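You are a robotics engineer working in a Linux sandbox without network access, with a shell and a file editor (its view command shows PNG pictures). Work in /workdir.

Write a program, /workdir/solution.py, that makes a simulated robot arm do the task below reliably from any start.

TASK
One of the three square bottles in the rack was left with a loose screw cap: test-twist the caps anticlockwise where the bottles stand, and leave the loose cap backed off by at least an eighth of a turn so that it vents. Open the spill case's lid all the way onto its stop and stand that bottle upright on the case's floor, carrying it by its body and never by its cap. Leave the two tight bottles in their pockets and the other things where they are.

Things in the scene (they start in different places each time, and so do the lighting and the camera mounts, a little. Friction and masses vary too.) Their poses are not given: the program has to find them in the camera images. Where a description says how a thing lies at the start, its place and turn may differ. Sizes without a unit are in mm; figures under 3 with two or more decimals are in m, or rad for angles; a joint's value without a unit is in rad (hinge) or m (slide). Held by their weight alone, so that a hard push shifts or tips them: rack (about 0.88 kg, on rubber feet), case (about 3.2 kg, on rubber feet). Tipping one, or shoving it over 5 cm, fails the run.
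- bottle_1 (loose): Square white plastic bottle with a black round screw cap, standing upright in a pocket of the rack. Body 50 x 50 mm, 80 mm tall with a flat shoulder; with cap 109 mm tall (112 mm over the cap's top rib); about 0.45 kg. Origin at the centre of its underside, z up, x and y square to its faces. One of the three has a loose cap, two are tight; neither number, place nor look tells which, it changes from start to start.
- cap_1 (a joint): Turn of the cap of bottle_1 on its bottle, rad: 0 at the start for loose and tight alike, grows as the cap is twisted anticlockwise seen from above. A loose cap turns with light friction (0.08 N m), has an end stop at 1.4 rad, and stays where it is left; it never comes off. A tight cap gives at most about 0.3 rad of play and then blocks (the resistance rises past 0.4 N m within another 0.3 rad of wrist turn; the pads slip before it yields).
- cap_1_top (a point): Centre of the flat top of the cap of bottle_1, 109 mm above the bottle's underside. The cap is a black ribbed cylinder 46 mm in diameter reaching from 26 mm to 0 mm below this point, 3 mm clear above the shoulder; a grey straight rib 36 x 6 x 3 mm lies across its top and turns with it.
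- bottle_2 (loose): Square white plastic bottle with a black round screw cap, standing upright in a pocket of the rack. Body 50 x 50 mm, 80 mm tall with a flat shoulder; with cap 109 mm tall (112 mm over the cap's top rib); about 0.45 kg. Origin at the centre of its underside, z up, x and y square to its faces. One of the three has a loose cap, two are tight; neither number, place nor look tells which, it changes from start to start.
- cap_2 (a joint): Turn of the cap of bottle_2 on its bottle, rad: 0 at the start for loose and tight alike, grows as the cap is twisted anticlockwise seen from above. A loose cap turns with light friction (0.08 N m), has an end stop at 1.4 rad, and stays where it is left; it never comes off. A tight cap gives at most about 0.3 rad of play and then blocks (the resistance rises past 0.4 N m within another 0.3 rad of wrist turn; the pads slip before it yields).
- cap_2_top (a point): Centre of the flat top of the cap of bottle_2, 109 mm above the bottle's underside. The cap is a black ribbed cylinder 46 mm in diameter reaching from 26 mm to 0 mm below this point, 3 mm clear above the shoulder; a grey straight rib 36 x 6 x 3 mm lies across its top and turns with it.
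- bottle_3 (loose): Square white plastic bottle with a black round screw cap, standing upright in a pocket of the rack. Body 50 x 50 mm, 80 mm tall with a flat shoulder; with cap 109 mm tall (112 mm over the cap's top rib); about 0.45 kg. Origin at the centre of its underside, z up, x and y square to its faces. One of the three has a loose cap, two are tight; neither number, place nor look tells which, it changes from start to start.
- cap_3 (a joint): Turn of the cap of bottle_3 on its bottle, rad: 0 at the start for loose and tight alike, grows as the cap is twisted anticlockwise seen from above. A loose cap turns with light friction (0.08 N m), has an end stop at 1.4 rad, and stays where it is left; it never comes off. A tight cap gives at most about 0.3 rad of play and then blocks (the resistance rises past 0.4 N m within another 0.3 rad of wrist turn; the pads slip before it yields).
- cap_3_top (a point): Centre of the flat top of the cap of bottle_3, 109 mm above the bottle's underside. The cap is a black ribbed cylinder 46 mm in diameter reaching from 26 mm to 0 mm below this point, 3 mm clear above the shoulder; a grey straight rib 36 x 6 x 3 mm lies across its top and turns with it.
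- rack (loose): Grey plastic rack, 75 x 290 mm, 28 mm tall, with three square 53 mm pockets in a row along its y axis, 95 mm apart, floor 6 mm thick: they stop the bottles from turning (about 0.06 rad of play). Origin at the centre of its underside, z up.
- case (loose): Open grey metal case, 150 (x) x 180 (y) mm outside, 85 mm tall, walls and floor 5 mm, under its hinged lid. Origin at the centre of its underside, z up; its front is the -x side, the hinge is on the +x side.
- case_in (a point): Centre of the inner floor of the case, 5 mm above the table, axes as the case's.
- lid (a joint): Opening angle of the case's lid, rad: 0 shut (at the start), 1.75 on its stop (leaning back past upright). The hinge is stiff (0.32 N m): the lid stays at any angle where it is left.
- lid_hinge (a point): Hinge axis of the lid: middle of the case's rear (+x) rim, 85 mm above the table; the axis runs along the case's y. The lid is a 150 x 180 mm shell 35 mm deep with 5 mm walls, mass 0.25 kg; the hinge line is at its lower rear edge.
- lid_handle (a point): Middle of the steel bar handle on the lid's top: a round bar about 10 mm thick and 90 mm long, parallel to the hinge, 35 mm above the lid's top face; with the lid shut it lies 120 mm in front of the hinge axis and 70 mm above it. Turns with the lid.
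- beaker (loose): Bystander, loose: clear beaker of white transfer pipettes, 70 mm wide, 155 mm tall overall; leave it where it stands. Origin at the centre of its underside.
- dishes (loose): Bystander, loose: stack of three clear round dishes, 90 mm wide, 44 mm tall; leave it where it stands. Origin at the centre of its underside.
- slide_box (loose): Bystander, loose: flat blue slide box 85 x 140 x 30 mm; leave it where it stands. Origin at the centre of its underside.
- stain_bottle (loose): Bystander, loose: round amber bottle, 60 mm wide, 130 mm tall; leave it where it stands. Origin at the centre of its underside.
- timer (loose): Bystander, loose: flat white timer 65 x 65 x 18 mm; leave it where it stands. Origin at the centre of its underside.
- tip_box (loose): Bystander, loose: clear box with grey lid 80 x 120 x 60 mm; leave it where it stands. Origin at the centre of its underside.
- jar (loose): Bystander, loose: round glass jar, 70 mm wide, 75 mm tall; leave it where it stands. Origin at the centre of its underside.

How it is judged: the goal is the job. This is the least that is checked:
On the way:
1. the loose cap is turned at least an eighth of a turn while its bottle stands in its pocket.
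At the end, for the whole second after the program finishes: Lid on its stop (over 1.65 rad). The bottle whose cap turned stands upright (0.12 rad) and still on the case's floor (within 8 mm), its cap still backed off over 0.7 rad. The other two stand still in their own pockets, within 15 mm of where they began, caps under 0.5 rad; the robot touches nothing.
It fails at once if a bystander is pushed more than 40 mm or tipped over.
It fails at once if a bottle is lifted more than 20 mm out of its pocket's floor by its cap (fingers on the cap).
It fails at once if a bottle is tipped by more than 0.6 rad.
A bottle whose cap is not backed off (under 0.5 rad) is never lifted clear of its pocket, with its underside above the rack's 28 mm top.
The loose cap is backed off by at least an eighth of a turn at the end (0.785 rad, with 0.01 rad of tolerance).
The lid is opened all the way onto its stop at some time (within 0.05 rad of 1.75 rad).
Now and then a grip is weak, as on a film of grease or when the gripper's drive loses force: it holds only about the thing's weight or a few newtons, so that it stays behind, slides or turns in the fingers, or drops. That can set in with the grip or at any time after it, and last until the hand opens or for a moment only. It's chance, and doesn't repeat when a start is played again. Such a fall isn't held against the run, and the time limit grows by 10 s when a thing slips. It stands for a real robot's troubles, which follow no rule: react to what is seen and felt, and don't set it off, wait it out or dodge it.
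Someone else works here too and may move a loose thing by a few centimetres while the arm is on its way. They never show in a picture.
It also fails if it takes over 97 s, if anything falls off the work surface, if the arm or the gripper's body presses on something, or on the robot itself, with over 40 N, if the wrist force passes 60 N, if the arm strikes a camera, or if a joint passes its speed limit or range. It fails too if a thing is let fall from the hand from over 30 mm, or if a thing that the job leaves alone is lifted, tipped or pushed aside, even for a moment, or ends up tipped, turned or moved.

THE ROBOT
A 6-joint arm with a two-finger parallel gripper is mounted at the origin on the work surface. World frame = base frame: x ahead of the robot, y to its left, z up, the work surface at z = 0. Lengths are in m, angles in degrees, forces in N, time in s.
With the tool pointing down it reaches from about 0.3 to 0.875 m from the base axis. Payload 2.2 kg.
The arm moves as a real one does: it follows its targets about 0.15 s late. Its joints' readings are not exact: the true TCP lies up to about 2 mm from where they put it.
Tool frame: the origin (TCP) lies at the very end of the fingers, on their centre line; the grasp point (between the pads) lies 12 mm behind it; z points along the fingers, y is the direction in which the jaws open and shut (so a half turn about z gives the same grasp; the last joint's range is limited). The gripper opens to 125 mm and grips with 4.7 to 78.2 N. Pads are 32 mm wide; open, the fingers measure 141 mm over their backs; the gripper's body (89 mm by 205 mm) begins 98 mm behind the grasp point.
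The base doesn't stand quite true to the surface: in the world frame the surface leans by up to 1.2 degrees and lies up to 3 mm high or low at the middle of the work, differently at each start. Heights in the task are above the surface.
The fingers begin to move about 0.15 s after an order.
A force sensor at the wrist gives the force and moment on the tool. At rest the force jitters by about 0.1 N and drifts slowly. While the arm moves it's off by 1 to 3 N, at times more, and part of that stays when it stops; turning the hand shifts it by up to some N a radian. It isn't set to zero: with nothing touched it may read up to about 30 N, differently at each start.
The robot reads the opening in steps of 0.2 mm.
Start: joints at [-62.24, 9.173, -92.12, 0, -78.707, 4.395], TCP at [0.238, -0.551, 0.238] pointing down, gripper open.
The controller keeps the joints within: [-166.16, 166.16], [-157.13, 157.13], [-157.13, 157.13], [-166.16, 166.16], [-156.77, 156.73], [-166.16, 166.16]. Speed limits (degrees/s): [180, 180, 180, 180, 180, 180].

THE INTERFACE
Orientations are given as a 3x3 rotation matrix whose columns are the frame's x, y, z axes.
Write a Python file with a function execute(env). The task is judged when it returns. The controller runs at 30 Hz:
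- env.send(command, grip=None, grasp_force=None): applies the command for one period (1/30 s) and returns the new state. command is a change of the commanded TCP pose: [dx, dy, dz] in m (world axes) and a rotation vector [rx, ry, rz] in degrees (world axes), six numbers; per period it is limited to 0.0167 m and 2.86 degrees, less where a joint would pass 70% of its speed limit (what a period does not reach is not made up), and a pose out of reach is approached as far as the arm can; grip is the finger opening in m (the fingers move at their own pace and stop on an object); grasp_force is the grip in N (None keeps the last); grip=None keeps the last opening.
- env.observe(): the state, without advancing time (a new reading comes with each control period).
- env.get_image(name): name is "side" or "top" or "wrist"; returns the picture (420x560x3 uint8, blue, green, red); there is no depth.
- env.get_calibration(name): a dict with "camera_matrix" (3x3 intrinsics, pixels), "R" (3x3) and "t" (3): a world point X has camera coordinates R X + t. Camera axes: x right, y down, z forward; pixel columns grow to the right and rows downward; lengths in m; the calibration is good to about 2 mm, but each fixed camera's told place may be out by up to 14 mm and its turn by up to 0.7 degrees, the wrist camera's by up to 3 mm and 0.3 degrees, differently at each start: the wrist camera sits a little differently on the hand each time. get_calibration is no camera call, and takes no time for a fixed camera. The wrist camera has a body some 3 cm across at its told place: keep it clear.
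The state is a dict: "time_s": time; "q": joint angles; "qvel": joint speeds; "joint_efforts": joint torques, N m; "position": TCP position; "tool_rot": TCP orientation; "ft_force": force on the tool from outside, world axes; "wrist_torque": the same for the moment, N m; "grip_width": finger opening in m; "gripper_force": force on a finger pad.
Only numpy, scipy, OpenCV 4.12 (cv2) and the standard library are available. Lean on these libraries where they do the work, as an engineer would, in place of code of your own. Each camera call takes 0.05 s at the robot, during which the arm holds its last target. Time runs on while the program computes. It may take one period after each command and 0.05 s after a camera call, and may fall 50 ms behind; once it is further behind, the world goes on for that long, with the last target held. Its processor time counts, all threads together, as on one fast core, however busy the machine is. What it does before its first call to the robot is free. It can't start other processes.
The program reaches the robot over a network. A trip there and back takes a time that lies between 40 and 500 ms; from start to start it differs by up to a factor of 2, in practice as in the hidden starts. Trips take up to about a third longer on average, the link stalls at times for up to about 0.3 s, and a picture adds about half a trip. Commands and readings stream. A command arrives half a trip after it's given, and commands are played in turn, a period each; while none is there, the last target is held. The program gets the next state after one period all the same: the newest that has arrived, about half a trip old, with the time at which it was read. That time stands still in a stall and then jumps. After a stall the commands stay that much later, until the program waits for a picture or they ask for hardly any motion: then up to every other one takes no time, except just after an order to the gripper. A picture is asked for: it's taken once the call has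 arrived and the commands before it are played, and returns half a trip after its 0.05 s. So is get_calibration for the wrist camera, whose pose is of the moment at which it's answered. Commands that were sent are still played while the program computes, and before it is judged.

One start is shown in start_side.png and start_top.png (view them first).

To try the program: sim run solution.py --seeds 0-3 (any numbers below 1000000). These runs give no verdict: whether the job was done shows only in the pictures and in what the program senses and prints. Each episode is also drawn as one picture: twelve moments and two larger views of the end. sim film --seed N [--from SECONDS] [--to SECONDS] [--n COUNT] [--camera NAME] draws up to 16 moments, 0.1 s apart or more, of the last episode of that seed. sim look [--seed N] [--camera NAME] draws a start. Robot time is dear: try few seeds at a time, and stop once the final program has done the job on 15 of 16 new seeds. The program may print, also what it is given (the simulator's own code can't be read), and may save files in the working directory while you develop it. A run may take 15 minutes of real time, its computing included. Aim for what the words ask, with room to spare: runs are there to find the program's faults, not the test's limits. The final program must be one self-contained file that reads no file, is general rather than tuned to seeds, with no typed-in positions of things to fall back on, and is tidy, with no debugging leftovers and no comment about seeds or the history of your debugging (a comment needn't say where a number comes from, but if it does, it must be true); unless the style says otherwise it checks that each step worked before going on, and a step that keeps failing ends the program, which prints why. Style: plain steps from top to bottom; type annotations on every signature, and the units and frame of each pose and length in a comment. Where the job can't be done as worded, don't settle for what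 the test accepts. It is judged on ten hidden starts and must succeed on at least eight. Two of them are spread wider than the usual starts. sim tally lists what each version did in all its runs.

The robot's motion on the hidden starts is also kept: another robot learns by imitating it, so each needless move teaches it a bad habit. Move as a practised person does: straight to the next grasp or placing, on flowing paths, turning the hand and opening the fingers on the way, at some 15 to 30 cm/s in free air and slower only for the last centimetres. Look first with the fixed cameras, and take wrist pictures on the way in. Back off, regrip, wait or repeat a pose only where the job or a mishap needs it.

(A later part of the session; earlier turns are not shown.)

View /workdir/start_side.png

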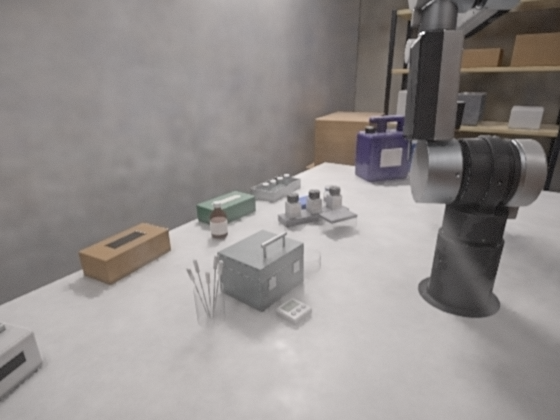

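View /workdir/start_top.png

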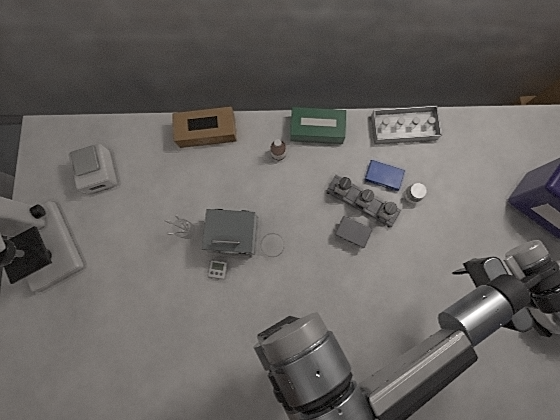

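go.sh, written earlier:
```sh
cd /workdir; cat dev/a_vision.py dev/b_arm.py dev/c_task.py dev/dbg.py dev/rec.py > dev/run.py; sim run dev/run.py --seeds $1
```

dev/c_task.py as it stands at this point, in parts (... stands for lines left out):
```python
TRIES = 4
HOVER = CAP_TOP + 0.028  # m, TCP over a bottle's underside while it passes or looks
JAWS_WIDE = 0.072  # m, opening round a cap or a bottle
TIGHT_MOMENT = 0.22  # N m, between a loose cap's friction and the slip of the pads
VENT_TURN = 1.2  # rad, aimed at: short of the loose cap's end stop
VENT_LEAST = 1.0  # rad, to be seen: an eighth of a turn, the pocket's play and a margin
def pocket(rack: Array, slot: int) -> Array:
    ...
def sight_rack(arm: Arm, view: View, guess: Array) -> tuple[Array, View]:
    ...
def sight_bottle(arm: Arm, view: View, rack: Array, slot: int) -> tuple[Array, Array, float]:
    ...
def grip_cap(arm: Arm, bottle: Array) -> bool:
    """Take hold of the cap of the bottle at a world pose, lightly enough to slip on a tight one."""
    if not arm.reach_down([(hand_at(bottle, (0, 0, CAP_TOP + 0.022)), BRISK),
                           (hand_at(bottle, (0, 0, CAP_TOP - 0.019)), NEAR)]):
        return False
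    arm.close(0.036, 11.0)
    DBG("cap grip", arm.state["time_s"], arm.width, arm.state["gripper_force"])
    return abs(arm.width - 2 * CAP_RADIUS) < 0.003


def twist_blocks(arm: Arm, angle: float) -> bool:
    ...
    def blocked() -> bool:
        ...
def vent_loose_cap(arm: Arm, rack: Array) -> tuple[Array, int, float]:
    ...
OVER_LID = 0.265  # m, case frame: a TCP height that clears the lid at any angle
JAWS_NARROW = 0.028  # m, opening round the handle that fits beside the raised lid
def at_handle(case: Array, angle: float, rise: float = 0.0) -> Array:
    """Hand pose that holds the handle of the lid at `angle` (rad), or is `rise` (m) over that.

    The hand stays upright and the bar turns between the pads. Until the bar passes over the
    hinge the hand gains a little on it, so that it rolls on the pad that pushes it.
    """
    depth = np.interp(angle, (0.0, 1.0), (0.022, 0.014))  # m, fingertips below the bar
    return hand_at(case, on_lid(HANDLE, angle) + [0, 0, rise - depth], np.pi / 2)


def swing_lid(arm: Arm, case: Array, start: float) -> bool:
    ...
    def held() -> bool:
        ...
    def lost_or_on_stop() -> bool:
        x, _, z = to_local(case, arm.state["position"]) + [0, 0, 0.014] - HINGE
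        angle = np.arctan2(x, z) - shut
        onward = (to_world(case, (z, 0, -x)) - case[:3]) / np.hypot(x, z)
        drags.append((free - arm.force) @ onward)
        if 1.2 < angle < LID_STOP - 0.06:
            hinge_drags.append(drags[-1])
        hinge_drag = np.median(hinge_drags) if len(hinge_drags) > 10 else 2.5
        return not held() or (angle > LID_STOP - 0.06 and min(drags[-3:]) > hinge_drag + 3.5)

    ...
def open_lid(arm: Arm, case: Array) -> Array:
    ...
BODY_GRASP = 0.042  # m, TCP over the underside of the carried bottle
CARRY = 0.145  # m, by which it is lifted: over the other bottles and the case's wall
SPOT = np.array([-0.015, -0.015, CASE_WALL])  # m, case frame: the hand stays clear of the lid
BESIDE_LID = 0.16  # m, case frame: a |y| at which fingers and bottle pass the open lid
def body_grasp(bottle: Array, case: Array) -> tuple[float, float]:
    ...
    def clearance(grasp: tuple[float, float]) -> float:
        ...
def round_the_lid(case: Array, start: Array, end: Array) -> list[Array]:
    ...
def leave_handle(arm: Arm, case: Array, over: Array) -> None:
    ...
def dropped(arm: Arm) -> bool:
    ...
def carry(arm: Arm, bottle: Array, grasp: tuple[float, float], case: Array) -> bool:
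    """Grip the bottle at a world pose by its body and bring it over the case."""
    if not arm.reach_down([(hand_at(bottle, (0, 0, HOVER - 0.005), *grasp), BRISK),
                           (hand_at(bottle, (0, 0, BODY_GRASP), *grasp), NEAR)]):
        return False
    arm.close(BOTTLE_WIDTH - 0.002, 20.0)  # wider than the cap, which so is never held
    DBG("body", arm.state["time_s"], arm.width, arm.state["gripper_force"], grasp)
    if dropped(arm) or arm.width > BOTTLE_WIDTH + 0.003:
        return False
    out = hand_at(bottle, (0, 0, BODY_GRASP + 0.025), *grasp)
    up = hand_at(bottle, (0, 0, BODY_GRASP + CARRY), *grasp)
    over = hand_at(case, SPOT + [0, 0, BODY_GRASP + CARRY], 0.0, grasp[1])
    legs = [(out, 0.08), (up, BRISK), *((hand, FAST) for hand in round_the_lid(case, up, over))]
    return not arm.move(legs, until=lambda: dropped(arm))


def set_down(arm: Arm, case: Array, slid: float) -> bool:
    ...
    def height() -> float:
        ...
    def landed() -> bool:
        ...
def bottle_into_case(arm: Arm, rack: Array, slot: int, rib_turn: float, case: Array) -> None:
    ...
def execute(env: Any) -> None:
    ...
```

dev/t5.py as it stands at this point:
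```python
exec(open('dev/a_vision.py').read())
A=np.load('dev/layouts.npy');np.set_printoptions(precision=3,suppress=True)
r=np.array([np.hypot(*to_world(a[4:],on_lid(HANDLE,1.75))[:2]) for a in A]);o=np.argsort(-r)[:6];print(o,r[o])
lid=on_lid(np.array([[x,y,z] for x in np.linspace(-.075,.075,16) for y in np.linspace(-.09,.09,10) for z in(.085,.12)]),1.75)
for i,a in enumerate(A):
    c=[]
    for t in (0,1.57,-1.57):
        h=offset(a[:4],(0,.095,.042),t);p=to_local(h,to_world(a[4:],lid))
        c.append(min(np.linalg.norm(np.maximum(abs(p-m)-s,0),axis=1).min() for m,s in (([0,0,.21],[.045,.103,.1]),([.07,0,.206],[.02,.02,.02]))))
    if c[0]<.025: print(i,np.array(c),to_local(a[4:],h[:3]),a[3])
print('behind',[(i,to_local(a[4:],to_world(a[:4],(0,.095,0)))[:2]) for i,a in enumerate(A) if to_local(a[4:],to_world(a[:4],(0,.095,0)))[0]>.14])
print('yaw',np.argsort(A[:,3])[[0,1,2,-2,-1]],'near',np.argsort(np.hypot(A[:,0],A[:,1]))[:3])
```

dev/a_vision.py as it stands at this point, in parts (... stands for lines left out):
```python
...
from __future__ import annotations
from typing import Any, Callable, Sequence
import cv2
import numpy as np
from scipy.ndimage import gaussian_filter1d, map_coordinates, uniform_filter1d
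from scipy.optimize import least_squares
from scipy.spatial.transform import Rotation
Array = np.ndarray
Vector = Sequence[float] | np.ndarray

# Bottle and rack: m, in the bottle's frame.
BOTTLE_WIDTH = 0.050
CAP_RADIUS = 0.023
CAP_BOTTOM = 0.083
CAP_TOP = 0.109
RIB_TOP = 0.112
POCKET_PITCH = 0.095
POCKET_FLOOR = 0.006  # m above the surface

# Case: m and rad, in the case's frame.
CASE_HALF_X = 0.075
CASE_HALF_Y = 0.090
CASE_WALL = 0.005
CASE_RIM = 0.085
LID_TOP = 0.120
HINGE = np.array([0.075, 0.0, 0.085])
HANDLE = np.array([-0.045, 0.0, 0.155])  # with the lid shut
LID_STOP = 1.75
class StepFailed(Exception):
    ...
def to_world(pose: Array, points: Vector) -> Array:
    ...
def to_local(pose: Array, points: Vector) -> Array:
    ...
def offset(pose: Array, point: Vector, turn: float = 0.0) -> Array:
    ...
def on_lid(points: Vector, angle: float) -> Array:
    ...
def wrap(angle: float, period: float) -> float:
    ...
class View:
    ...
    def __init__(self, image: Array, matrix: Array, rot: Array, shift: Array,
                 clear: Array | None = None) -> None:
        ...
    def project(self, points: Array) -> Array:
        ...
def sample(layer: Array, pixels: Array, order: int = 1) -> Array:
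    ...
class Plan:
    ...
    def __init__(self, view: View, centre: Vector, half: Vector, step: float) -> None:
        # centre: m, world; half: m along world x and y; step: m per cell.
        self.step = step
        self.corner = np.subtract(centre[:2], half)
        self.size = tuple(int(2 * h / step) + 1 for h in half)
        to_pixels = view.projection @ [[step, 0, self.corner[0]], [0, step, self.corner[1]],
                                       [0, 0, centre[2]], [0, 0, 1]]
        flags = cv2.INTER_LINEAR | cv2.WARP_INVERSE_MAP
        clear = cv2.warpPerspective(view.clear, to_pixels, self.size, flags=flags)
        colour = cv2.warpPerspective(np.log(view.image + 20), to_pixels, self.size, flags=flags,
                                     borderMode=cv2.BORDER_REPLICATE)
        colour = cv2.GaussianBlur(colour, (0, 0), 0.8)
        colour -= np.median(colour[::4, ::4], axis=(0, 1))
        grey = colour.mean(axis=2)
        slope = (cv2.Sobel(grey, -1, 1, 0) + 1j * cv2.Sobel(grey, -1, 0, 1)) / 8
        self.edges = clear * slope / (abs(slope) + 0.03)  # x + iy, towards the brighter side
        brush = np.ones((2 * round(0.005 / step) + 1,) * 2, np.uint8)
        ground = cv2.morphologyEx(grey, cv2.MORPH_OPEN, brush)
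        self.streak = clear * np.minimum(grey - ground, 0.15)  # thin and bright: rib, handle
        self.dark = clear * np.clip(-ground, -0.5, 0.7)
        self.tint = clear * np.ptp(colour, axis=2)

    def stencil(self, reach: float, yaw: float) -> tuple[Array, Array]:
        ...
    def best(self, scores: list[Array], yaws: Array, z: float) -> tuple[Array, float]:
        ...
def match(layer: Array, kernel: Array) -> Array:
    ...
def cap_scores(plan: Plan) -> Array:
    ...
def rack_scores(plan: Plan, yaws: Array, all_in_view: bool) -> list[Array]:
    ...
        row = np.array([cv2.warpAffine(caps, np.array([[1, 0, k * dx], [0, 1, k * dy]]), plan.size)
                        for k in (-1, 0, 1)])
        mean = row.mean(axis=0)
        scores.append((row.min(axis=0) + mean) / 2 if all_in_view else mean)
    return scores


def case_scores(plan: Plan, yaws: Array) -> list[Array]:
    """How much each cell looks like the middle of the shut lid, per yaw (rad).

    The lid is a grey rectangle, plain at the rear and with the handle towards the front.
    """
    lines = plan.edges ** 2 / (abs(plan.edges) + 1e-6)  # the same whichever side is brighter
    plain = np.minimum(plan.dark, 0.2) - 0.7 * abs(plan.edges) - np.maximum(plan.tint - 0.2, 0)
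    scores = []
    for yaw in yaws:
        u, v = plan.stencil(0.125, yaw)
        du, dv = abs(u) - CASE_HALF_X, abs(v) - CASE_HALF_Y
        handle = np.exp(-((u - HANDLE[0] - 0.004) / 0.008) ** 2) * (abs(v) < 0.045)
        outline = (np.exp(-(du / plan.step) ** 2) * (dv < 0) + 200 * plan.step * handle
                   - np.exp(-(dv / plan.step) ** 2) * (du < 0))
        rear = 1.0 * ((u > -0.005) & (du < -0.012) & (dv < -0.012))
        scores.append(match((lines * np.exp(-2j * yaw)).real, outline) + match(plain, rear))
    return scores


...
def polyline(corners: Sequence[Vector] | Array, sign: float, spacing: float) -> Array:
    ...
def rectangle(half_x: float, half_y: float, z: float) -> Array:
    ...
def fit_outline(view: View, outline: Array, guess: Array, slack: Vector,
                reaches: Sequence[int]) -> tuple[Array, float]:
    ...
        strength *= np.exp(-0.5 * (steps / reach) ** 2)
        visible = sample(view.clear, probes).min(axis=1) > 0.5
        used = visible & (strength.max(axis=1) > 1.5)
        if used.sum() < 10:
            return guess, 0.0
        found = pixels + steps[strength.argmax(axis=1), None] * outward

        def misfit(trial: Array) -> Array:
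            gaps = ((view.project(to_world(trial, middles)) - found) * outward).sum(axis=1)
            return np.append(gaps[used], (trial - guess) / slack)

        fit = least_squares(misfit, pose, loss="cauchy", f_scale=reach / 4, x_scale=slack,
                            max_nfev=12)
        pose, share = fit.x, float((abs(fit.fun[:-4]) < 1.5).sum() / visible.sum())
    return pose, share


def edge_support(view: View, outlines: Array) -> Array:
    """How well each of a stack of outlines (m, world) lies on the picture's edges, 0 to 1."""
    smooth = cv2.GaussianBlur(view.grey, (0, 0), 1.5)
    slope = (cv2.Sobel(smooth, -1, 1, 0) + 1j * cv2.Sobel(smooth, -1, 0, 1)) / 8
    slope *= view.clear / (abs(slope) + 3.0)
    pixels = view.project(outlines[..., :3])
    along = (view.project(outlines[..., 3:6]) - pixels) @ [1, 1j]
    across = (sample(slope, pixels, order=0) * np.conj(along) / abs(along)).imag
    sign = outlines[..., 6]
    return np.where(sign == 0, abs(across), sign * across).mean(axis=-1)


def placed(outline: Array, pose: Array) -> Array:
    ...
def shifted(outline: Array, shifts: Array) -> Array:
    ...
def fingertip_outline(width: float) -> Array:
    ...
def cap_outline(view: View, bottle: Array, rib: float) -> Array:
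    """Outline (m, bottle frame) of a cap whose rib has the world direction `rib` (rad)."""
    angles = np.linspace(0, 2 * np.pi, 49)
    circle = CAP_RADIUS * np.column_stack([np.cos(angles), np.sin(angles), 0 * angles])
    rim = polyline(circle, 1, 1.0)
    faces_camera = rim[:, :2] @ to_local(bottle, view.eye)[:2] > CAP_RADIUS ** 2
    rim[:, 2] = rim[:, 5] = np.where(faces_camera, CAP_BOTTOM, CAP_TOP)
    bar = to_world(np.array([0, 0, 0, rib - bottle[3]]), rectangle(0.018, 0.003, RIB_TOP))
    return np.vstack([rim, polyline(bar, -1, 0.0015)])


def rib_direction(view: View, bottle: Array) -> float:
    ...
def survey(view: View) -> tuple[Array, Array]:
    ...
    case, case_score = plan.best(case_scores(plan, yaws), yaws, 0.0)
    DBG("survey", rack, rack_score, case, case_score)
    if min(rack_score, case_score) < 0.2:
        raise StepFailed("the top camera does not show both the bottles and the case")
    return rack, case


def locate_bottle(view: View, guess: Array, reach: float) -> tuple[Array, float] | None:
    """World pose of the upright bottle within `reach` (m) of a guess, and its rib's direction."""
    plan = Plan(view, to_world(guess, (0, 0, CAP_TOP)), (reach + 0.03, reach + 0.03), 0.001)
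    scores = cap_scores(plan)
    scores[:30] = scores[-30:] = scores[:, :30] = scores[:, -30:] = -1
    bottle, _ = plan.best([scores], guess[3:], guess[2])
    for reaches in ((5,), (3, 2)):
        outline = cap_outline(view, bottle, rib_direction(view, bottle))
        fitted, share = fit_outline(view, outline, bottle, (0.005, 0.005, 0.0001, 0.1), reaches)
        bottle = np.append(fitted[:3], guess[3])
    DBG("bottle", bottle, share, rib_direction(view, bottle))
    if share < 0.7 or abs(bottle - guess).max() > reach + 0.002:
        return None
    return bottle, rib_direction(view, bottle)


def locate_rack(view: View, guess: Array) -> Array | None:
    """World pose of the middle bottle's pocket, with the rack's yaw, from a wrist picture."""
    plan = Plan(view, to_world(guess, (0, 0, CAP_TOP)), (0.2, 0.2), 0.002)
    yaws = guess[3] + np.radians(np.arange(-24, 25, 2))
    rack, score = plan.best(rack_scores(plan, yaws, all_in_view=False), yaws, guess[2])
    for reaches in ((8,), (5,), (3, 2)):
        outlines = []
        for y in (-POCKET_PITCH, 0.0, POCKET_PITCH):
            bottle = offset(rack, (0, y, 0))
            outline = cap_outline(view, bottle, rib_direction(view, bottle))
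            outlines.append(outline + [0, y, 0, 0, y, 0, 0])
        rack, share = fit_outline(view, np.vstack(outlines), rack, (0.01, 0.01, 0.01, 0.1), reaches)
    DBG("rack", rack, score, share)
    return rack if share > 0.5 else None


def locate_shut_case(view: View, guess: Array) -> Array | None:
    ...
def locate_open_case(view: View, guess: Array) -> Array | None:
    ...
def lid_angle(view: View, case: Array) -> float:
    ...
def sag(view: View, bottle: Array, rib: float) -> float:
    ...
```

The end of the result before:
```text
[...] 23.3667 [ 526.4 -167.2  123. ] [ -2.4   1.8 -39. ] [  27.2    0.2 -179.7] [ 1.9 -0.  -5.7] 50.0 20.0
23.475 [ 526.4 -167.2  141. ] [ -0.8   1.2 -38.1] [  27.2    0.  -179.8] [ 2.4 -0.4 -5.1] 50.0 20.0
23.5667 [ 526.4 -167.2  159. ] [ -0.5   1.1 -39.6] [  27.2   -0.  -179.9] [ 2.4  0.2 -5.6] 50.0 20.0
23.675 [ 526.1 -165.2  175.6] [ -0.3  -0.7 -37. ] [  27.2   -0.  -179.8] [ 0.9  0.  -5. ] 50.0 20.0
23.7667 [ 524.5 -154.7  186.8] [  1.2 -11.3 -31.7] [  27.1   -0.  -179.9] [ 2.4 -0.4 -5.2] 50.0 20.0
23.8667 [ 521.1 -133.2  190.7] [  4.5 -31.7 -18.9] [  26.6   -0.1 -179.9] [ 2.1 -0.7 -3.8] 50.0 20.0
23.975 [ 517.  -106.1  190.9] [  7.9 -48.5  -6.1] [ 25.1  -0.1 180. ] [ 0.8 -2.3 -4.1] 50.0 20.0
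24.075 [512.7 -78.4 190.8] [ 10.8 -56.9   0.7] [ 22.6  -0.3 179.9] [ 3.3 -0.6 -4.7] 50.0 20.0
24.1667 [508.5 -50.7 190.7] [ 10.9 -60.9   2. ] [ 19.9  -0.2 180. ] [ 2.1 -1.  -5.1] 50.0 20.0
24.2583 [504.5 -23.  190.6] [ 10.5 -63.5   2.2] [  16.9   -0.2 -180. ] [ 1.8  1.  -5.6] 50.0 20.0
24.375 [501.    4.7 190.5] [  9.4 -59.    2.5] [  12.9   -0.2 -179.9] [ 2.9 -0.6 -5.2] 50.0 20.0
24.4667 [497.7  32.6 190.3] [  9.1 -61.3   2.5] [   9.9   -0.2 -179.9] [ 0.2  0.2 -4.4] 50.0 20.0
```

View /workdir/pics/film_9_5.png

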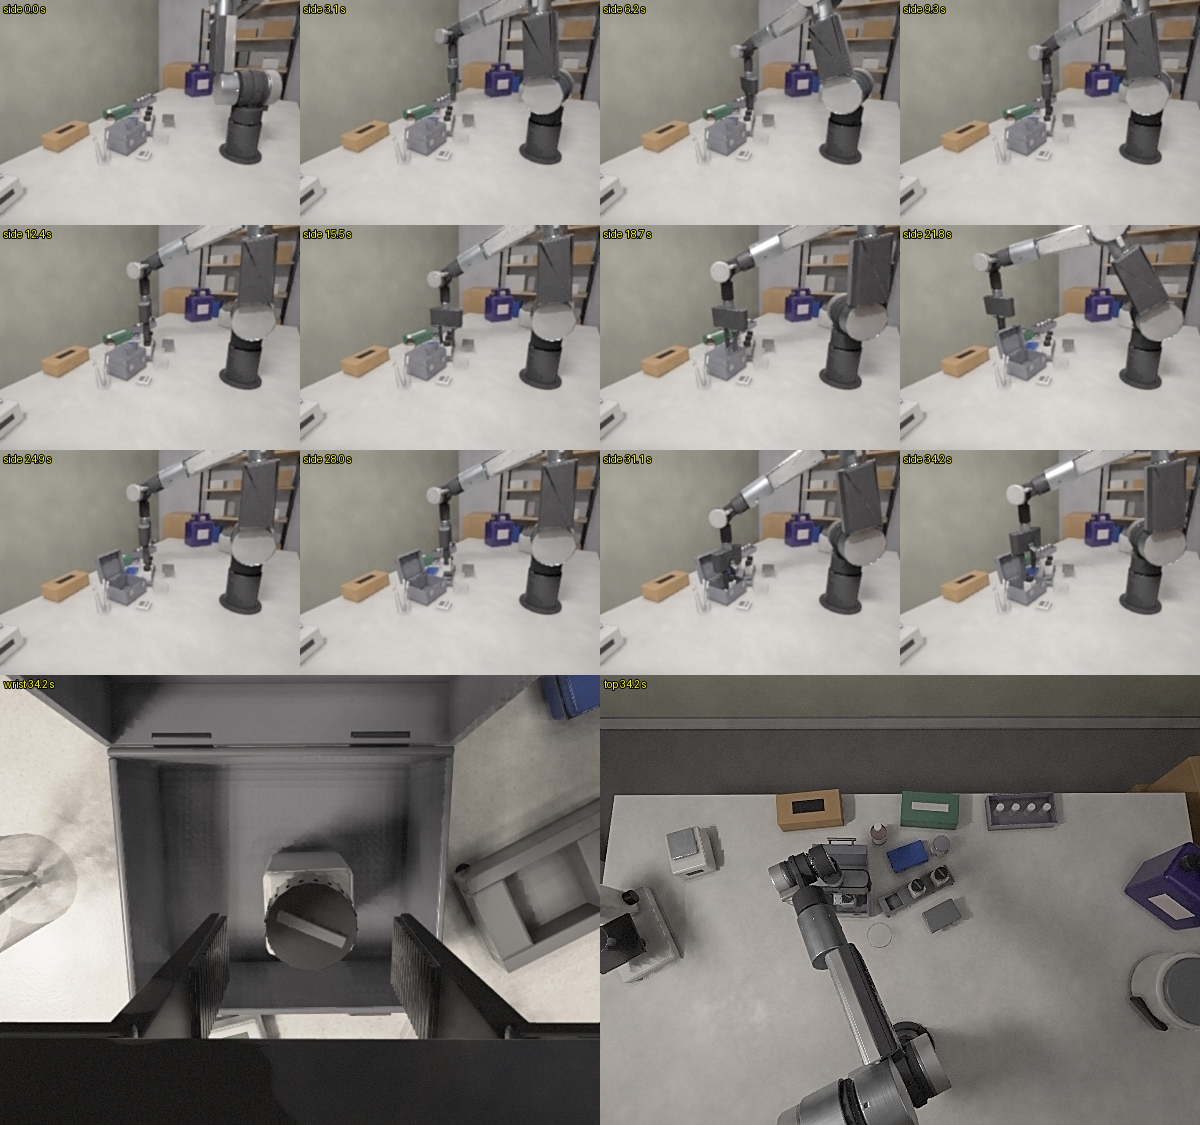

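```bash
cd /workdir; python3 - <<'E'
s=open('dev/c_task.py').read()
s=s.replace("(0.022, 0.014))","(0.020, 0.015))").replace("[0, 0, 0.014] - HINGE","[0, 0, 0.015] - HINGE")
s=s.replace("arm.width > BOTTLE_WIDTH + 0.003","arm.width > BOTTLE_WIDTH + 0.005")
s=s.replace('''    DBG("cap grip", arm.state["time_s"], arm.width, arm.state["gripper_force"])\n''','')
open('dev/c_task.py','w').write(s)
E
bash dev/go.sh 52,61,89,14,25,53 | cut -c1-150
```

```text
seed 52: ran (36.37 s, 0.7 s of it while the program computed)
  peaks (forces smoothed over 0.04 s; joint_speed as a share of its limit): {'wrist_N': 21.12, 'joint_speed': 0.49}
  printed:
     # survey [ 0.588  -0.108   0.006  -0.4189] 1.0195 [0.476 0.124 0.    0.   ] 0.5406
     # mount [-0.0014  0.0004  0.0027  0.0004] 1.0
     # rack [ 0.5885 -0.0974  0.0062 -0.4016] 0.7595 0.9688
     # bottle [ 0.5514 -0.1849  0.0062 -0.4016] 0.9608 2.7489
     # blocked True 0.4817
    Cap 1 from the right is tight.
     # bottle [ 0.5886 -0.0971  0.0062 -0.4016] 0.9135 2.7227
     # blocked False 1.2
     # bottle [ 0.5917 -0.094   0.0062 -0.4016] 0.4519 0.8116
    The pads slipped: the cap has turned only 0.00 rad.
     # bottle [ 0.5891 -0.0968  0.0062 -0.4016] 0.9423 0.7854
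     # blocked False -0.0043
     # bottle [ 0.5891 -0.0966  0.0061 -0.4016] 0.9423 0.7854
    Cap 2 from the right is loose: backed off by 1.20 rad.
     # case [ 0.473   0.1346  0.0012 -0.0098] 0.4631 0.9862
     # swing 23.2583 True 0.0108 [ 0.0011  0.001  -0.017 ] 2.4053 7.724
    The lid is on its stop.
     # bottle [ 0.589  -0.0967  0.0062 -0.4016] 0.9423 0.7854
     # body 28.15 0.0502 19.8176 (0.0, 0.0)
     # sag [-0.002  -0.0001 -0.004 ] [-0.002   0.0003 -0.0044 -0.0157] 0.9804
     # open case [ 0.473   0.1357  0.0012 -0.0125] 0.8321
     # down 33.1833 True -0.0033
     # bottle [ 0.4591  0.1215  0.0061 -0.0125] 0.9135 1.1519
    The bottle stands in the case.
    LOG /workdir/data/r_219684194.pkl
seed 61: ran (31.39 s, 0.55 s of it while the program computed)
  peaks (forces smoothed over 0.04 s; joint_speed as a share of its limit): {'wrist_N': 24.84, 'joint_speed': 0.49}
  printed:
     # survey [ 0.612  -0.096   0.006  -0.1047] 0.9653 [ 0.476   0.14    0.     -0.1396] 0.685
     # mount [-0.0007 -0.0006  0.0012  0.0016] 1.0
     # rack [ 0.6176 -0.0872  0.0055 -0.1044] 0.662 0.988
     # bottle [ 0.6077 -0.1817  0.0055 -0.1044] 1.0 3.0369
     # blocked True 0.4817
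    Cap 1 from the right is tight.
     # bottle [ 0.617  -0.0868  0.0054 -0.1044] 0.9808 3.0369
     # blocked False 1.2
     # bottle [ 0.6179 -0.0869  0.0054 -0.1044] 0.9808 1.0996
    Cap 2 from the right is loose: backed off by 1.20 rad.
     # case [ 0.4739  0.1456 -0.0013 -0.0929] 0.4728 1.0
     # swing 18.35 True 0.0106 [-0.0008  0.0017 -0.0149] 2.3648 7.1489
    The lid is on its stop.
     # bottle [ 0.6178 -0.0866  0.0054 -0.1044] 0.9808 1.0996
     # body 23.1833 0.0506 19.6325 (0.0, 0.0)
     # sag [-0.002   0.0001 -0.002 ] [-0.002   0.0007 -0.0021 -0.0291] 0.9535
     # open case [ 0.4752  0.1458 -0.0013 -0.0783] 0.8516
     # down 28.2083 True -0.0018
     # bottle [ 0.4888  0.1239  0.0037 -0.0783] 0.5 0.9687
    Stopped: the bottle does not stand upright in the case.
    LOG /workdir/data/r_219680855.pkl
seed 89: ran (30.17 s, 0.54 s of it while the program computed)
  peaks (forces smoothed over 0.04 s; joint_speed as a share of its limit): {'wrist_N': 13.55, 'joint_speed': 0.27}
  printed:
     # survey [ 0.452  -0.252   0.006  -0.8378] 1.0608 [ 0.624   0.188   0.     -0.1396] 0.5341
     # mount [-0.0021  0.0007 -0.001   0.0005] 1.0
     # rack [ 0.4527 -0.2596  0.0058 -0.8632] 0.7534 0.9648
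     # bottle [ 0.3805 -0.3214  0.0058 -0.8632] 0.9691 2.2777
     # blocked False 1.2
     # bottle [ 0.3813 -0.3216  0.0057 -0.8632] 0.8654 0.3403
    Cap 1 from the right is loose: backed off by 1.20 rad.
     # case [ 0.6237  0.1855  0.0068 -0.1392] 0.4116 1.0
     # swing 15.575 True 0.0108 [ 0.0002  0.0007 -0.0192] 3.2469 7.8735
    The lid is on its stop.
     # bottle [ 0.3813 -0.3214  0.0058 -0.8632] 0.9615 0.3142
     # body 21.3667 0.0504 19.6912 (0.0, 0.0)
     # sag [-0.003   0.0002 -0.006 ] [-0.003   0.0004 -0.0057  0.0062] 0.9487
     # open case [ 0.6241  0.1857 -0.0008 -0.1256] 0.8561
     # down 26.9333 True 0.0021
     # bottle [ 0.6062  0.1727  0.0043 -0.1256] 0.8654 1.0472
    The bottle stands in the case.
    LOG /workdir/data/r_219673738.pkl
seed 14: ran (29.11 s, 0.72 s of it while the program computed)
  peaks (forces smoothed over 0.04 s; joint_speed as a share of its limit): {'wrist_N': 18.44, 'joint_speed': 0.27}
  printed:
     # survey [ 0.552  -0.144   0.006   0.2094] 0.9804 [0.612  0.188  0.     0.2094] 0.5973
     # mount [-0.0006  0.0013  0.     -0.0006] 1.0
     # rack [ 0.5548 -0.157   0.0089  0.168 ] 0.9164 0.989
     # bottle [ 0.5707 -0.2509  0.0089  0.168 ] 0.9762 0.1571
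     # blocked False 1.2
     # bottle [ 0.5714 -0.252   0.0089  0.168 ] 0.9904 1.3614
    Cap 1 from the right is loose: backed off by 1.20 rad.
     # case [0.6172 0.1746 0.0001 0.1697] 0.3236 0.8319
     # swing 15.1 True 0.0106 [-0.0017  0.0009 -0.018 ] 2.14 6.7258
    The lid is on its stop.
     # bottle [ 0.5708 -0.2509  0.0089  0.168 ] 1.0 1.3614
     # body 20.6083 0.0508 19.5362 (0.0, 0.0)
     # sag [-0.0039 -0.0009 -0.01  ] [-0.0024 -0.0008 -0.0051 -0.0505] 0.8936
     # open case [0.6175 0.1752 0.0001 0.1852] 0.7519
     # down 25.8333 True 0.0015
     # bottle [0.6067 0.1592 0.0051 0.1852] 0.9712 1.3352
    The bottle stands in the case.
    LOG /workdir/data/r_219672077.pkl
seed 25: ran (33.55 s, 0.54 s of it while the program computed)
  peaks (forces smoothed over 0.04 s; joint_speed as a share of its limit): {'wrist_N': 12.19, 'joint_speed': 0.47}
  printed:
     # survey [ 0.588  -0.2     0.006   0.2094] 0.6792 [0.448  0.34   0.     0.1396] 0.5231
     # mount [-0.0006 -0.0013  0.0003 -0.0029] 1.0
     # rack [ 0.6063 -0.2025  0.0084  0.207 ] 0.79 0.9628
     # bottle [ 0.6258 -0.2955  0.0084  0.207 ] 0.9712 0.2094
     # blocked True 0.4817
    Cap 1 from the right is tight.
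     # bottle [ 0.6062 -0.202   0.0084  0.207 ] 0.9904 0.2094
     # blocked False 1.2
     # bottle [ 0.607  -0.2004  0.0084  0.207 ] 0.7019 1.4137
    Cap 2 from the right is loose: backed off by 1.20 rad.
     # case [ 0.463   0.3467 -0.0002  0.107 ] 0.4603 0.9931
     # swing 19.5917 True 0.0108 [ 0.0008  0.0008 -0.019 ] 2.4078 7.3058
    The lid is on its stop.
     # bottle [ 0.6062 -0.2022  0.0084  0.207 ] 0.9615 1.3875
     # body 25.0167 0.0512 19.3479 (0.0, 0.0)
     # sag [-0.003  -0.0004 -0.002 ] [-0.0031 -0.0003 -0.0005 -0.0409] 0.9444
     # open case [ 0.463   0.3482 -0.0002  0.1062] 0.8779
     # down 30.4583 True 0.0026
     # bottle [0.4505 0.3326 0.0048 0.1062] 0.9519 1.2566
    The bottle stands in the case.
    LOG /workdir/data/r_219706872.pkl
seed 53: ran (29.42 s, 0.73 s of it while the program computed)
  peaks (forces smoothed over 0.04 s; joint_speed as a share of its limit): {'wrist_N': 15.04, 'joint_speed': 0.27}
  printed:
     # survey [ 0.548  -0.24    0.006   0.4189] 0.6977 [0.592  0.164  0.     0.2094] 0.576
     # mount [0.0015 0.0002 0.0018 0.0005] 1.0
     # rack [ 0.5506 -0.2364  0.0116  0.3939] 0.7997 0.9618
     # bottle [ 0.587  -0.3242  0.0116  0.3939] 0.9412 0.3927
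     # blocked False 1.2
     # bottle [ 0.5875 -0.3253  0.0116  0.3939] 0.7308 1.5708
    Cap 1 from the right is loose: backed off by 1.18 rad.
     # case [0.598  0.1733 0.0017 0.1914] 0.4855 0.9792
     # swing 15.1917 True 0.0108 [ 0.0012  0.0018 -0.0169] 2.9441 7.4957
    The lid is on its stop.
     # bottle [ 0.5871 -0.3244  0.0116  0.3939] 0.9904 1.5708
     # body 20.725 0.05 19.9276 (0.0, 0.0)
     # sag [-0.0029 -0.0007 -0.004 ] [-0.0026 -0.0006 -0.0032  0.0048] 0.9804
     # open case [0.6    0.1744 0.0011 0.2034] 0.7812
     # down 26.2583 True -0.0008
     # bottle [0.589  0.1575 0.0061 0.2034] 0.9519 1.3875
    The bottle stands in the case.
    LOG /workdir/data/r_219699600.pkl
seed 14 drawn, picture: /workdir/pics/film_15_14.png
seed 25 drawn, picture: /workdir/pics/film_15_25.png
seed 52 drawn, picture: /workdir/pics/film_15_52.png
seed 53 drawn, picture: /workdir/pics/film_15_53.png
seed 61 drawn, picture: /workdir/pics/film_15_61.png
seed 89 drawn, picture: /workdir/pics/film_15_89.png
6 run
```

```bash
cd /workdir; python3 dev/plot.py data/r_219680855.pkl; python3 - <<'E'
import pickle,cv2,numpy as np
g=lambda f,k:pickle.load(open(f'data/r_{f}.pkl','rb'))['pics'][k][1]
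ims=[g(219684194,4),g(219706872,4),g(219699600,3),g(219680855,-1),g(219672077,4),g(219672077,-2)]
cv2.imwrite('m.png',np.vstack([np.hstack(ims[:3]),np.hstack(ims[3:])]))
E
```

View /workdir/m.png

View /workdir/m2.png

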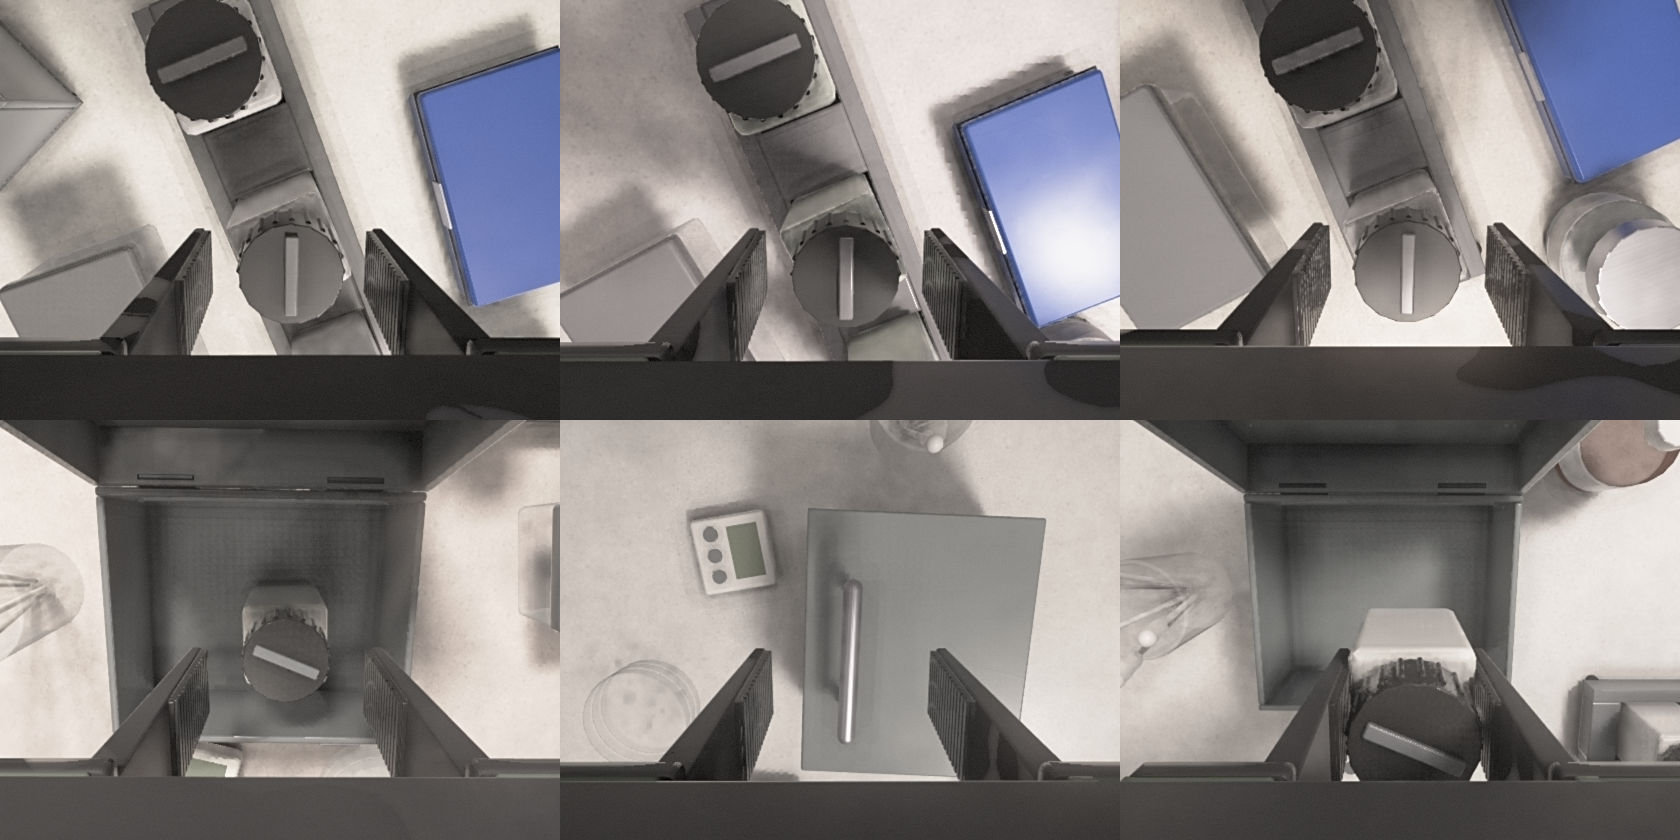

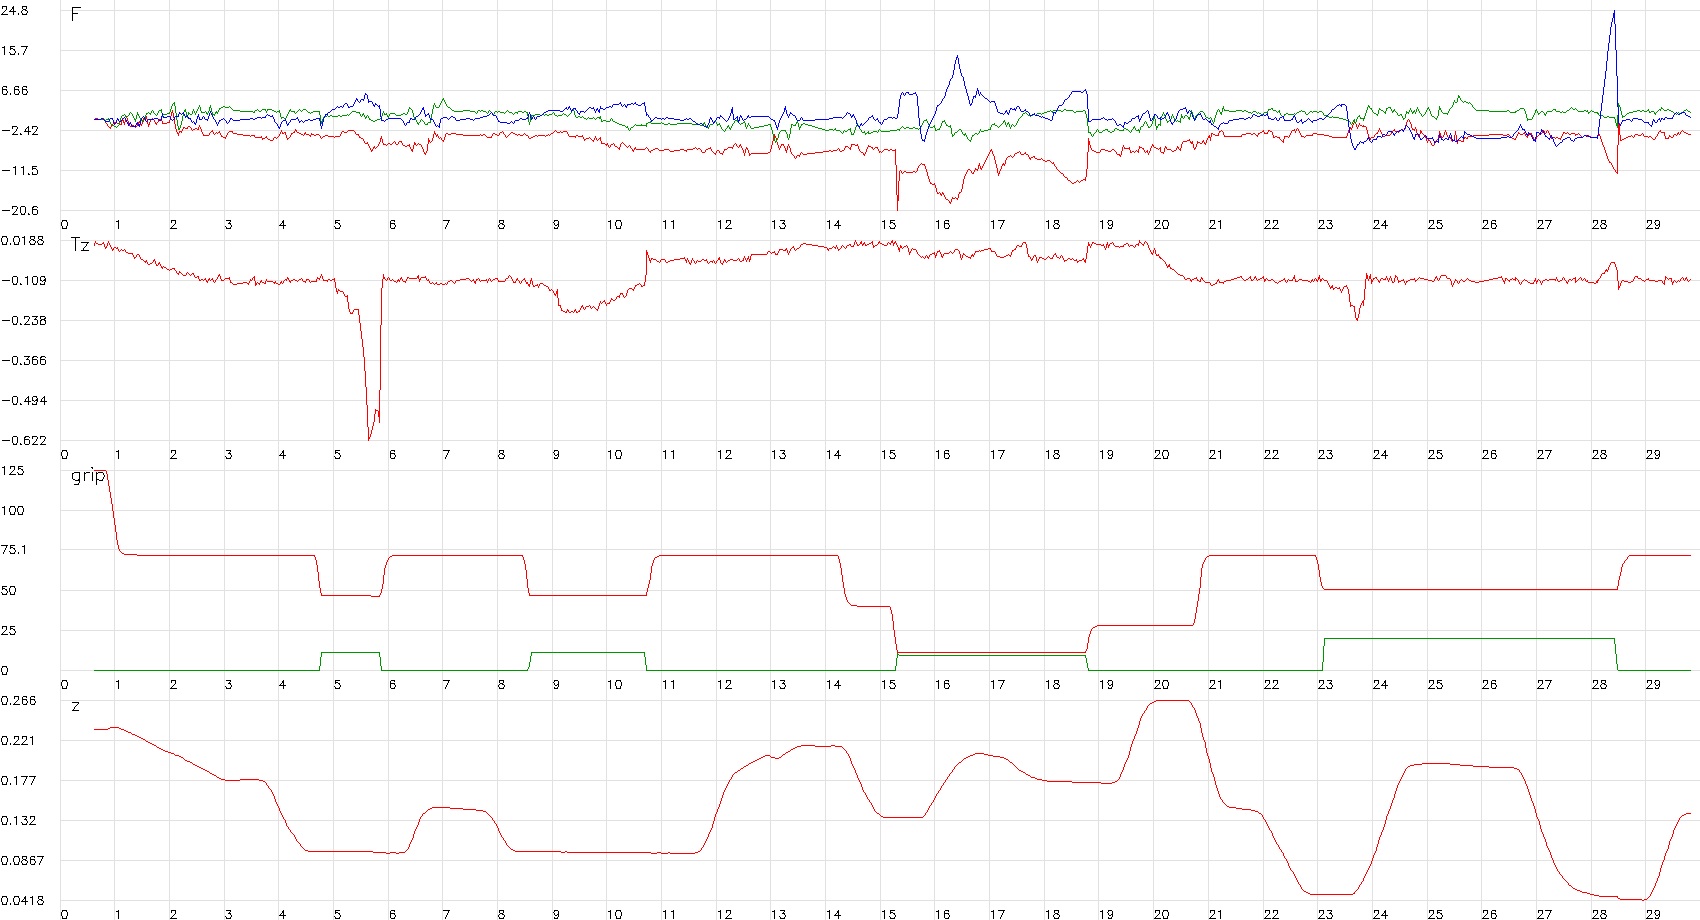

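```bash
cd /workdir; python3 - <<'E'
s=open('dev/a_vision.py').read()
s=s.replace("""        brush = np""","""        self.lines = self.edges ** 2 / (abs(self.edges) + 1e-6)  # whichever side is brighter
        brush = np""")
s=s.replace("    lines = plan.edges ** 2 / (abs(plan.edges) + 1e-6)  # the same whichever side is brighter\n","")
s=s.replace("match((lines * np","match((plan.lines * np")
s=s.replace('''def case_scores(''','''def rib_scores(plan: Plan, yaws: Array) -> list[Array]:
    """How much each cell looks like a bright rib in a circle, per direction (rad) of the rib.

    From close by this finds a cap even where glare makes it as bright as what surrounds it.
    """
    u, v = plan.stencil(1.2 * CAP_RADIUS, 0.0)
    ring = np.exp(-((np.hypot(u, v) - CAP_RADIUS) / 0.0015) ** 2)
    circle = match(plan.lines.real, ring * (u * u - v * v)) + match(plan.lines.imag, ring * u * v)
    scores = []
    for yaw in yaws:
        u, v = plan.stencil(CAP_RADIUS, yaw)
        du, dv = abs(u) - RIB_HALF_LENGTH, abs(v) - RIB_HALF_WIDTH
        edges = plan.edges * np.exp(-1j * yaw)
        flanks = match(edges.imag, -np.sign(v) * np.exp(-(dv / 0.001) ** 2) * (du < 0))
        ends = match(edges.real, -np.sign(u) * np.exp(-(du / 0.001) ** 2) * (dv < 0))
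        scores.append(flanks + 0.5 * ends + 0.5 * circle)
    return scores


def case_scores(''')
s=s.replace("RIB_TOP = 0.112\n","RIB_TOP = 0.112\nRIB_HALF_LENGTH = 0.018\nRIB_HALF_WIDTH = 0.003\n")
s=s.replace("""    bar = to_world(np.array([0, 0, 0, rib - bottle[3]]), rectangle(0.018, 0.003, RIB_TOP))""","""    bar = to_world(np.array([0, 0, 0, rib - bottle[3]]),
                   rectangle(RIB_HALF_LENGTH, RIB_HALF_WIDTH, RIB_TOP))""")
s=s.replace("rim = polyline(circle, 1, 1.0)","rim = polyline(circle, 0, 1.0)")
a=s.index("        def misfit(");b=s.index("def edge_support")
s=s[:a]+'''        def gaps(trial: Array) -> Array:
            return ((view.project(to_world(trial, middles)) - found) * outward).sum(axis=1)[used]

        def misfit(trial: Array) -> Array:
            softened = reach / 4 * np.arctan(gaps(trial) / (reach / 4))  # stray edges count little
            return np.append(softened, (trial - guess) / slack)

        pose = least_squares(misfit, pose, x_scale=slack, max_nfev=15).x
        share = float((abs(gaps(pose)) < 1.5).sum() / visible.sum())
    return pose, share


'''+s[b:]
a=s.index("def locate_bottle(");b=s.index("def locate_rack")
s=s[:a]+'''def locate_bottle(view: View, guess: Array, reach: float, height_slack: float = 0.0001,
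                  others: Sequence[Array] = ()) -> tuple[Array, float] | None:
    """World pose of the upright bottle within `reach` (m) of a guess, and its rib's direction.

    The yaw stays as guessed; `height_slack` (m) is how unsure the height is. Bottles at the
    world poses `others` are passed over.
    """
    border = 30  # cells, room for a whole cap
    plan = Plan(view, to_world(guess, (0, 0, CAP_TOP)), [reach + border * 0.001] * 2, 0.001)
    allowed = np.zeros(plan.size[::-1])
    allowed[border:-border, border:-border] = 1
    for other in others:
        cv2.circle(allowed, ((other[:2] - plan.corner) / plan.step).astype(int), border, 0, -1)
    yaws = np.radians(np.arange(0, 180, 6))
    cap, score = plan.best([allowed * score for score in rib_scores(plan, yaws)], yaws, guess[2])
    cap, share = fit_outline(view, cap_outline(view, cap, cap[3]), cap,
                             (0.005, 0.005, height_slack, 0.1), (5, 3, 2))
    DBG("bottle", cap, score, share)
    if score < 0.6 or share < 0.6 or abs(cap - guess)[:2].max() > reach + 0.002:
        return None
    return np.append(cap[:3], guess[3]), float(cap[3])


'''+s[b:]
open('dev/a_vision.py','w').write(s)
E
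cat > dev/t8.py <<'E'
exec(''.join(open('dev/%s.py'%n).read() for n in('a_vision','b_arm','c_task','dbg','replay')))
L=[]
def DBG(*a): L.append(a)
np.set_printoptions(precision=1,suppress=True,linewidth=200);N=[]
for f in sorted(glob.glob('data/r_*'))[3:]:
    d,V=load(f);print(f)
    for v in V:
        p=v.state['position'];w=v.state['grip_width']
        if p[2]<.155 and w>.055:
            z=p[2]-(HOVER if p[2]>.12 else .09);g=np.r_[p[:2],z,0]
            t=time.process_time();locate_bottle(v,g,.006);a=L[-1];t1=time.process_time()-t
            t=time.process_time();locate_bottle(v,g+[0,0,-.02,0],.045,.02);b=L[-1];t2=time.process_time()-t
            print('  ',(a[1]-g)[:3]*1e3,'%.3f %.2f %.2f |'%(a[1][3],*a[2:]),(b[1]-g)[:3]*1e3,'%.2f %.2f'%b[2:],'%.2f %.2f'%(t1,t2))
            for e in ([.02,0],[0,.03],[-.025,.02],[0,-.045]):
                r=locate_bottle(v,g+[*e,0,0],.006);N.append((*L[-1][2:],r is not None))
N=np.array(N);print('neg',N.max(0)*100,N[:,2].sum())
E
python3 dev/t8.py
```

```text
data/r_218498183.pkl
   [-1.6  3.7 -0. ] 0.181 1.44 0.94 | [-3.8  3.1 -6. ] 1.44 0.95 0.06 0.10
   [-2.2  1.7 -0. ] 0.190 1.51 0.95 | [-4.1  1.3 -5. ] 1.46 0.94 0.06 0.10
   [ 1.2 -2.5  0. ] 1.382 1.58 0.95 | [ 1.2 -2.6 -0.2] 1.26 0.95 0.06 0.10
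   [-0.9 -1.7 -0. ] 1.380 1.51 0.94 | [-3.1 -2.5 -6.4] 1.47 0.96 0.06 0.10
   [-2.2 -1.4 -0. ] 1.309 1.52 0.98 | [-2.8 -1.6 -1.8] 1.34 0.97 0.06 0.10
data/r_219352134.pkl
   [-0.8  1.1 -0. ] 0.478 1.51 0.99 | [-2.1  0.3 -4.2] 1.41 0.97 0.06 0.10
   [ 0.7 -2.1 -0. ] 1.674 1.59 0.96 | [ 0.8 -2.9 -1.4] 1.28 0.96 0.06 0.10
   [-1.3 -0.8 -0. ] 1.667 1.59 0.99 | [-2.2 -1.4 -3.3] 1.44 1.00 0.06 0.11
   [ 0.6 -0.5 -0. ] 1.016 1.53 0.99 | [-0.1 -0.4 -2.2] 1.33 0.94 0.06 0.11
data/r_219362547.pkl
   [-0.8  0.8 -0. ] 0.463 1.45 0.95 | [-2.6 -0.2 -5.5] 1.42 0.99 0.06 0.10
   [-1.4 -0.6 -0. ] 0.466 1.57 0.98 | [-2.4 -1.2 -3.1] 1.38 0.95 0.05 0.10
   [ 0.4 -1.6  0. ] 1.657 1.59 0.97 | [  1.3  -7.3 -11.1] 1.26 0.81 0.06 0.10
   [-1.9 -1.  -0. ] 1.662 1.57 0.99 | [-2.6 -1.5 -2.5] 1.40 0.99 0.06 0.10
   [ 0.8 -0.8 -0. ] 1.128 1.49 0.97 | [ 0.4 -0.8 -1.5] 1.26 0.95 0.06 0.10
data/r_219364499.pkl
   [-1.7  0.9 -0. ] 2.985 1.32 0.97 | [-3.1  0.9 -3.9] 1.27 0.96 0.06 0.11
   [-0.6 -0.1 -0. ] 3.054 1.36 0.87 | [-2.7  0.1 -5.2] 1.28 0.91 0.06 0.10
   [ 0.  -0.8 -0. ] 1.067 1.48 0.94 | [ -4.9 -10.2 -21. ] 1.28 0.79 0.06 0.11
   [-1.  -0.2 -0. ] 1.066 1.32 0.95 | [-3.2 -0.3 -6.1] 1.36 0.92 0.06 0.10
   [ 0.9  0.  -0. ] 1.087 1.16 0.93 | [-0.2 -0.1 -3.7] 1.10 0.89 0.06 0.11
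data/r_219672077.pkl
   [ 0.5 -2.1 -0. ] 1.356 1.54 0.97 | [ -0.5  -9.2 -13.7] 1.22 0.83 0.06 0.11
   [-1.1 -1.6 -0. ] 1.365 1.54 0.98 | [-2.4 -2.  -3.7] 1.43 0.95 0.06 0.11
   [0.9 0.6 0. ] 1.332 1.47 0.97 | [ 0.7  0.5 -0.4] 1.31 0.96 0.06 0.10
data/r_219673738.pkl
   [ 0.4 -1.4 -0. ] 0.351 1.36 0.89 | [ -6.7  -4.1 -14.7] 1.26 0.86 0.06 0.11
   [-0.4 -1.1 -0. ] 0.328 1.48 0.91 | [-2.3  0.5 -6.6] 1.40 0.97 0.06 0.11
   [-1.5 -0.8  0. ] 1.055 1.44 0.87 | [ -8.2  -2.3 -17.5] 1.19 0.87 0.06 0.11
data/r_219680855.pkl
   [-1.2 -0.2 -0. ] 3.037 1.54 0.97 | [-3.  -0.  -4.7] 1.42 0.95 0.06 0.11
   [ 0.4 -1.8 -0. ] 1.085 1.56 0.97 | [-1.3 -5.5 -7.9] 1.28 0.89 0.06 0.10
   [-1.1 -0.9 -0. ] 1.089 1.54 0.97 | [-2.8 -1.1 -5.1] 1.45 0.98 0.06 0.10
   [ 0.1 -0.2 -0. ] 1.098 1.31 0.95 | [-1.7 -0.  -5.5] 1.23 0.92 0.06 0.10
data/r_219684194.pkl
   [-0.2  0.2 -0. ] 2.746 1.54 0.95 | [-2.   0.9 -5.2] 1.43 0.93 0.06 0.11
   [-0.2 -1.  -0. ] 0.783 1.26 0.80 | [ -5.1  -7.4 -15.7] 1.17 0.82 0.06 0.11
   [ 0.  -0.7 -0. ] 0.795 1.48 0.98 | [-1.8 -0.3 -5.3] 1.38 0.93 0.06 0.10
   [-0.4 -1.  -0. ] 0.784 1.54 0.97 | [-1.3 -0.7 -2.1] 1.31 0.96 0.06 0.10
   [-0.2 -0.3 -0. ] 0.779 1.46 0.95 | [-2.2  0.1 -5.9] 1.37 0.93 0.06 0.10
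   [ 1.  -0.2 -0. ] 1.158 1.40 0.96 | [ 0.8 -0.2 -0.6] 1.22 0.97 0.06 0.11
data/r_219699600.pkl
   [-0.5 -2.6 -0. ] 1.532 1.24 0.76 | [  0.6 -10.1 -15.3] 1.01 0.63 0.07 0.13
   [-1.9 -2.2 -0. ] 1.573 1.57 0.99 | [-2.9 -2.8 -3.3] 1.34 0.94 0.06 0.11
   [-0.6 -0.5  0. ] 1.383 1.40 0.95 | [ 0.2 -0.3  2.3] 1.29 0.98 0.07 0.12
data/r_219706872.pkl
   [-0.8  1.1 -0. ] 0.208 1.61 0.98 | [-2.6  0.7 -4.9] 1.46 1.00 0.06 0.12
   [ 0.  -2.1 -0. ] 1.406 1.43 0.94 | [ -1.3 -11.9 -19.2] 1.19 0.77 0.07 0.12
   [-1.3 -1.  -0. ] 1.399 1.64 0.99 | [-2.1 -1.3 -2.5] 1.47 0.99 0.06 0.12
   [0.3 0.4 0. ] 1.240 1.52 0.96 | [1.  0.4 2.7] 1.35 0.97 0.07 0.12
neg [ 96.9  71.2 100. ] 12.0
```

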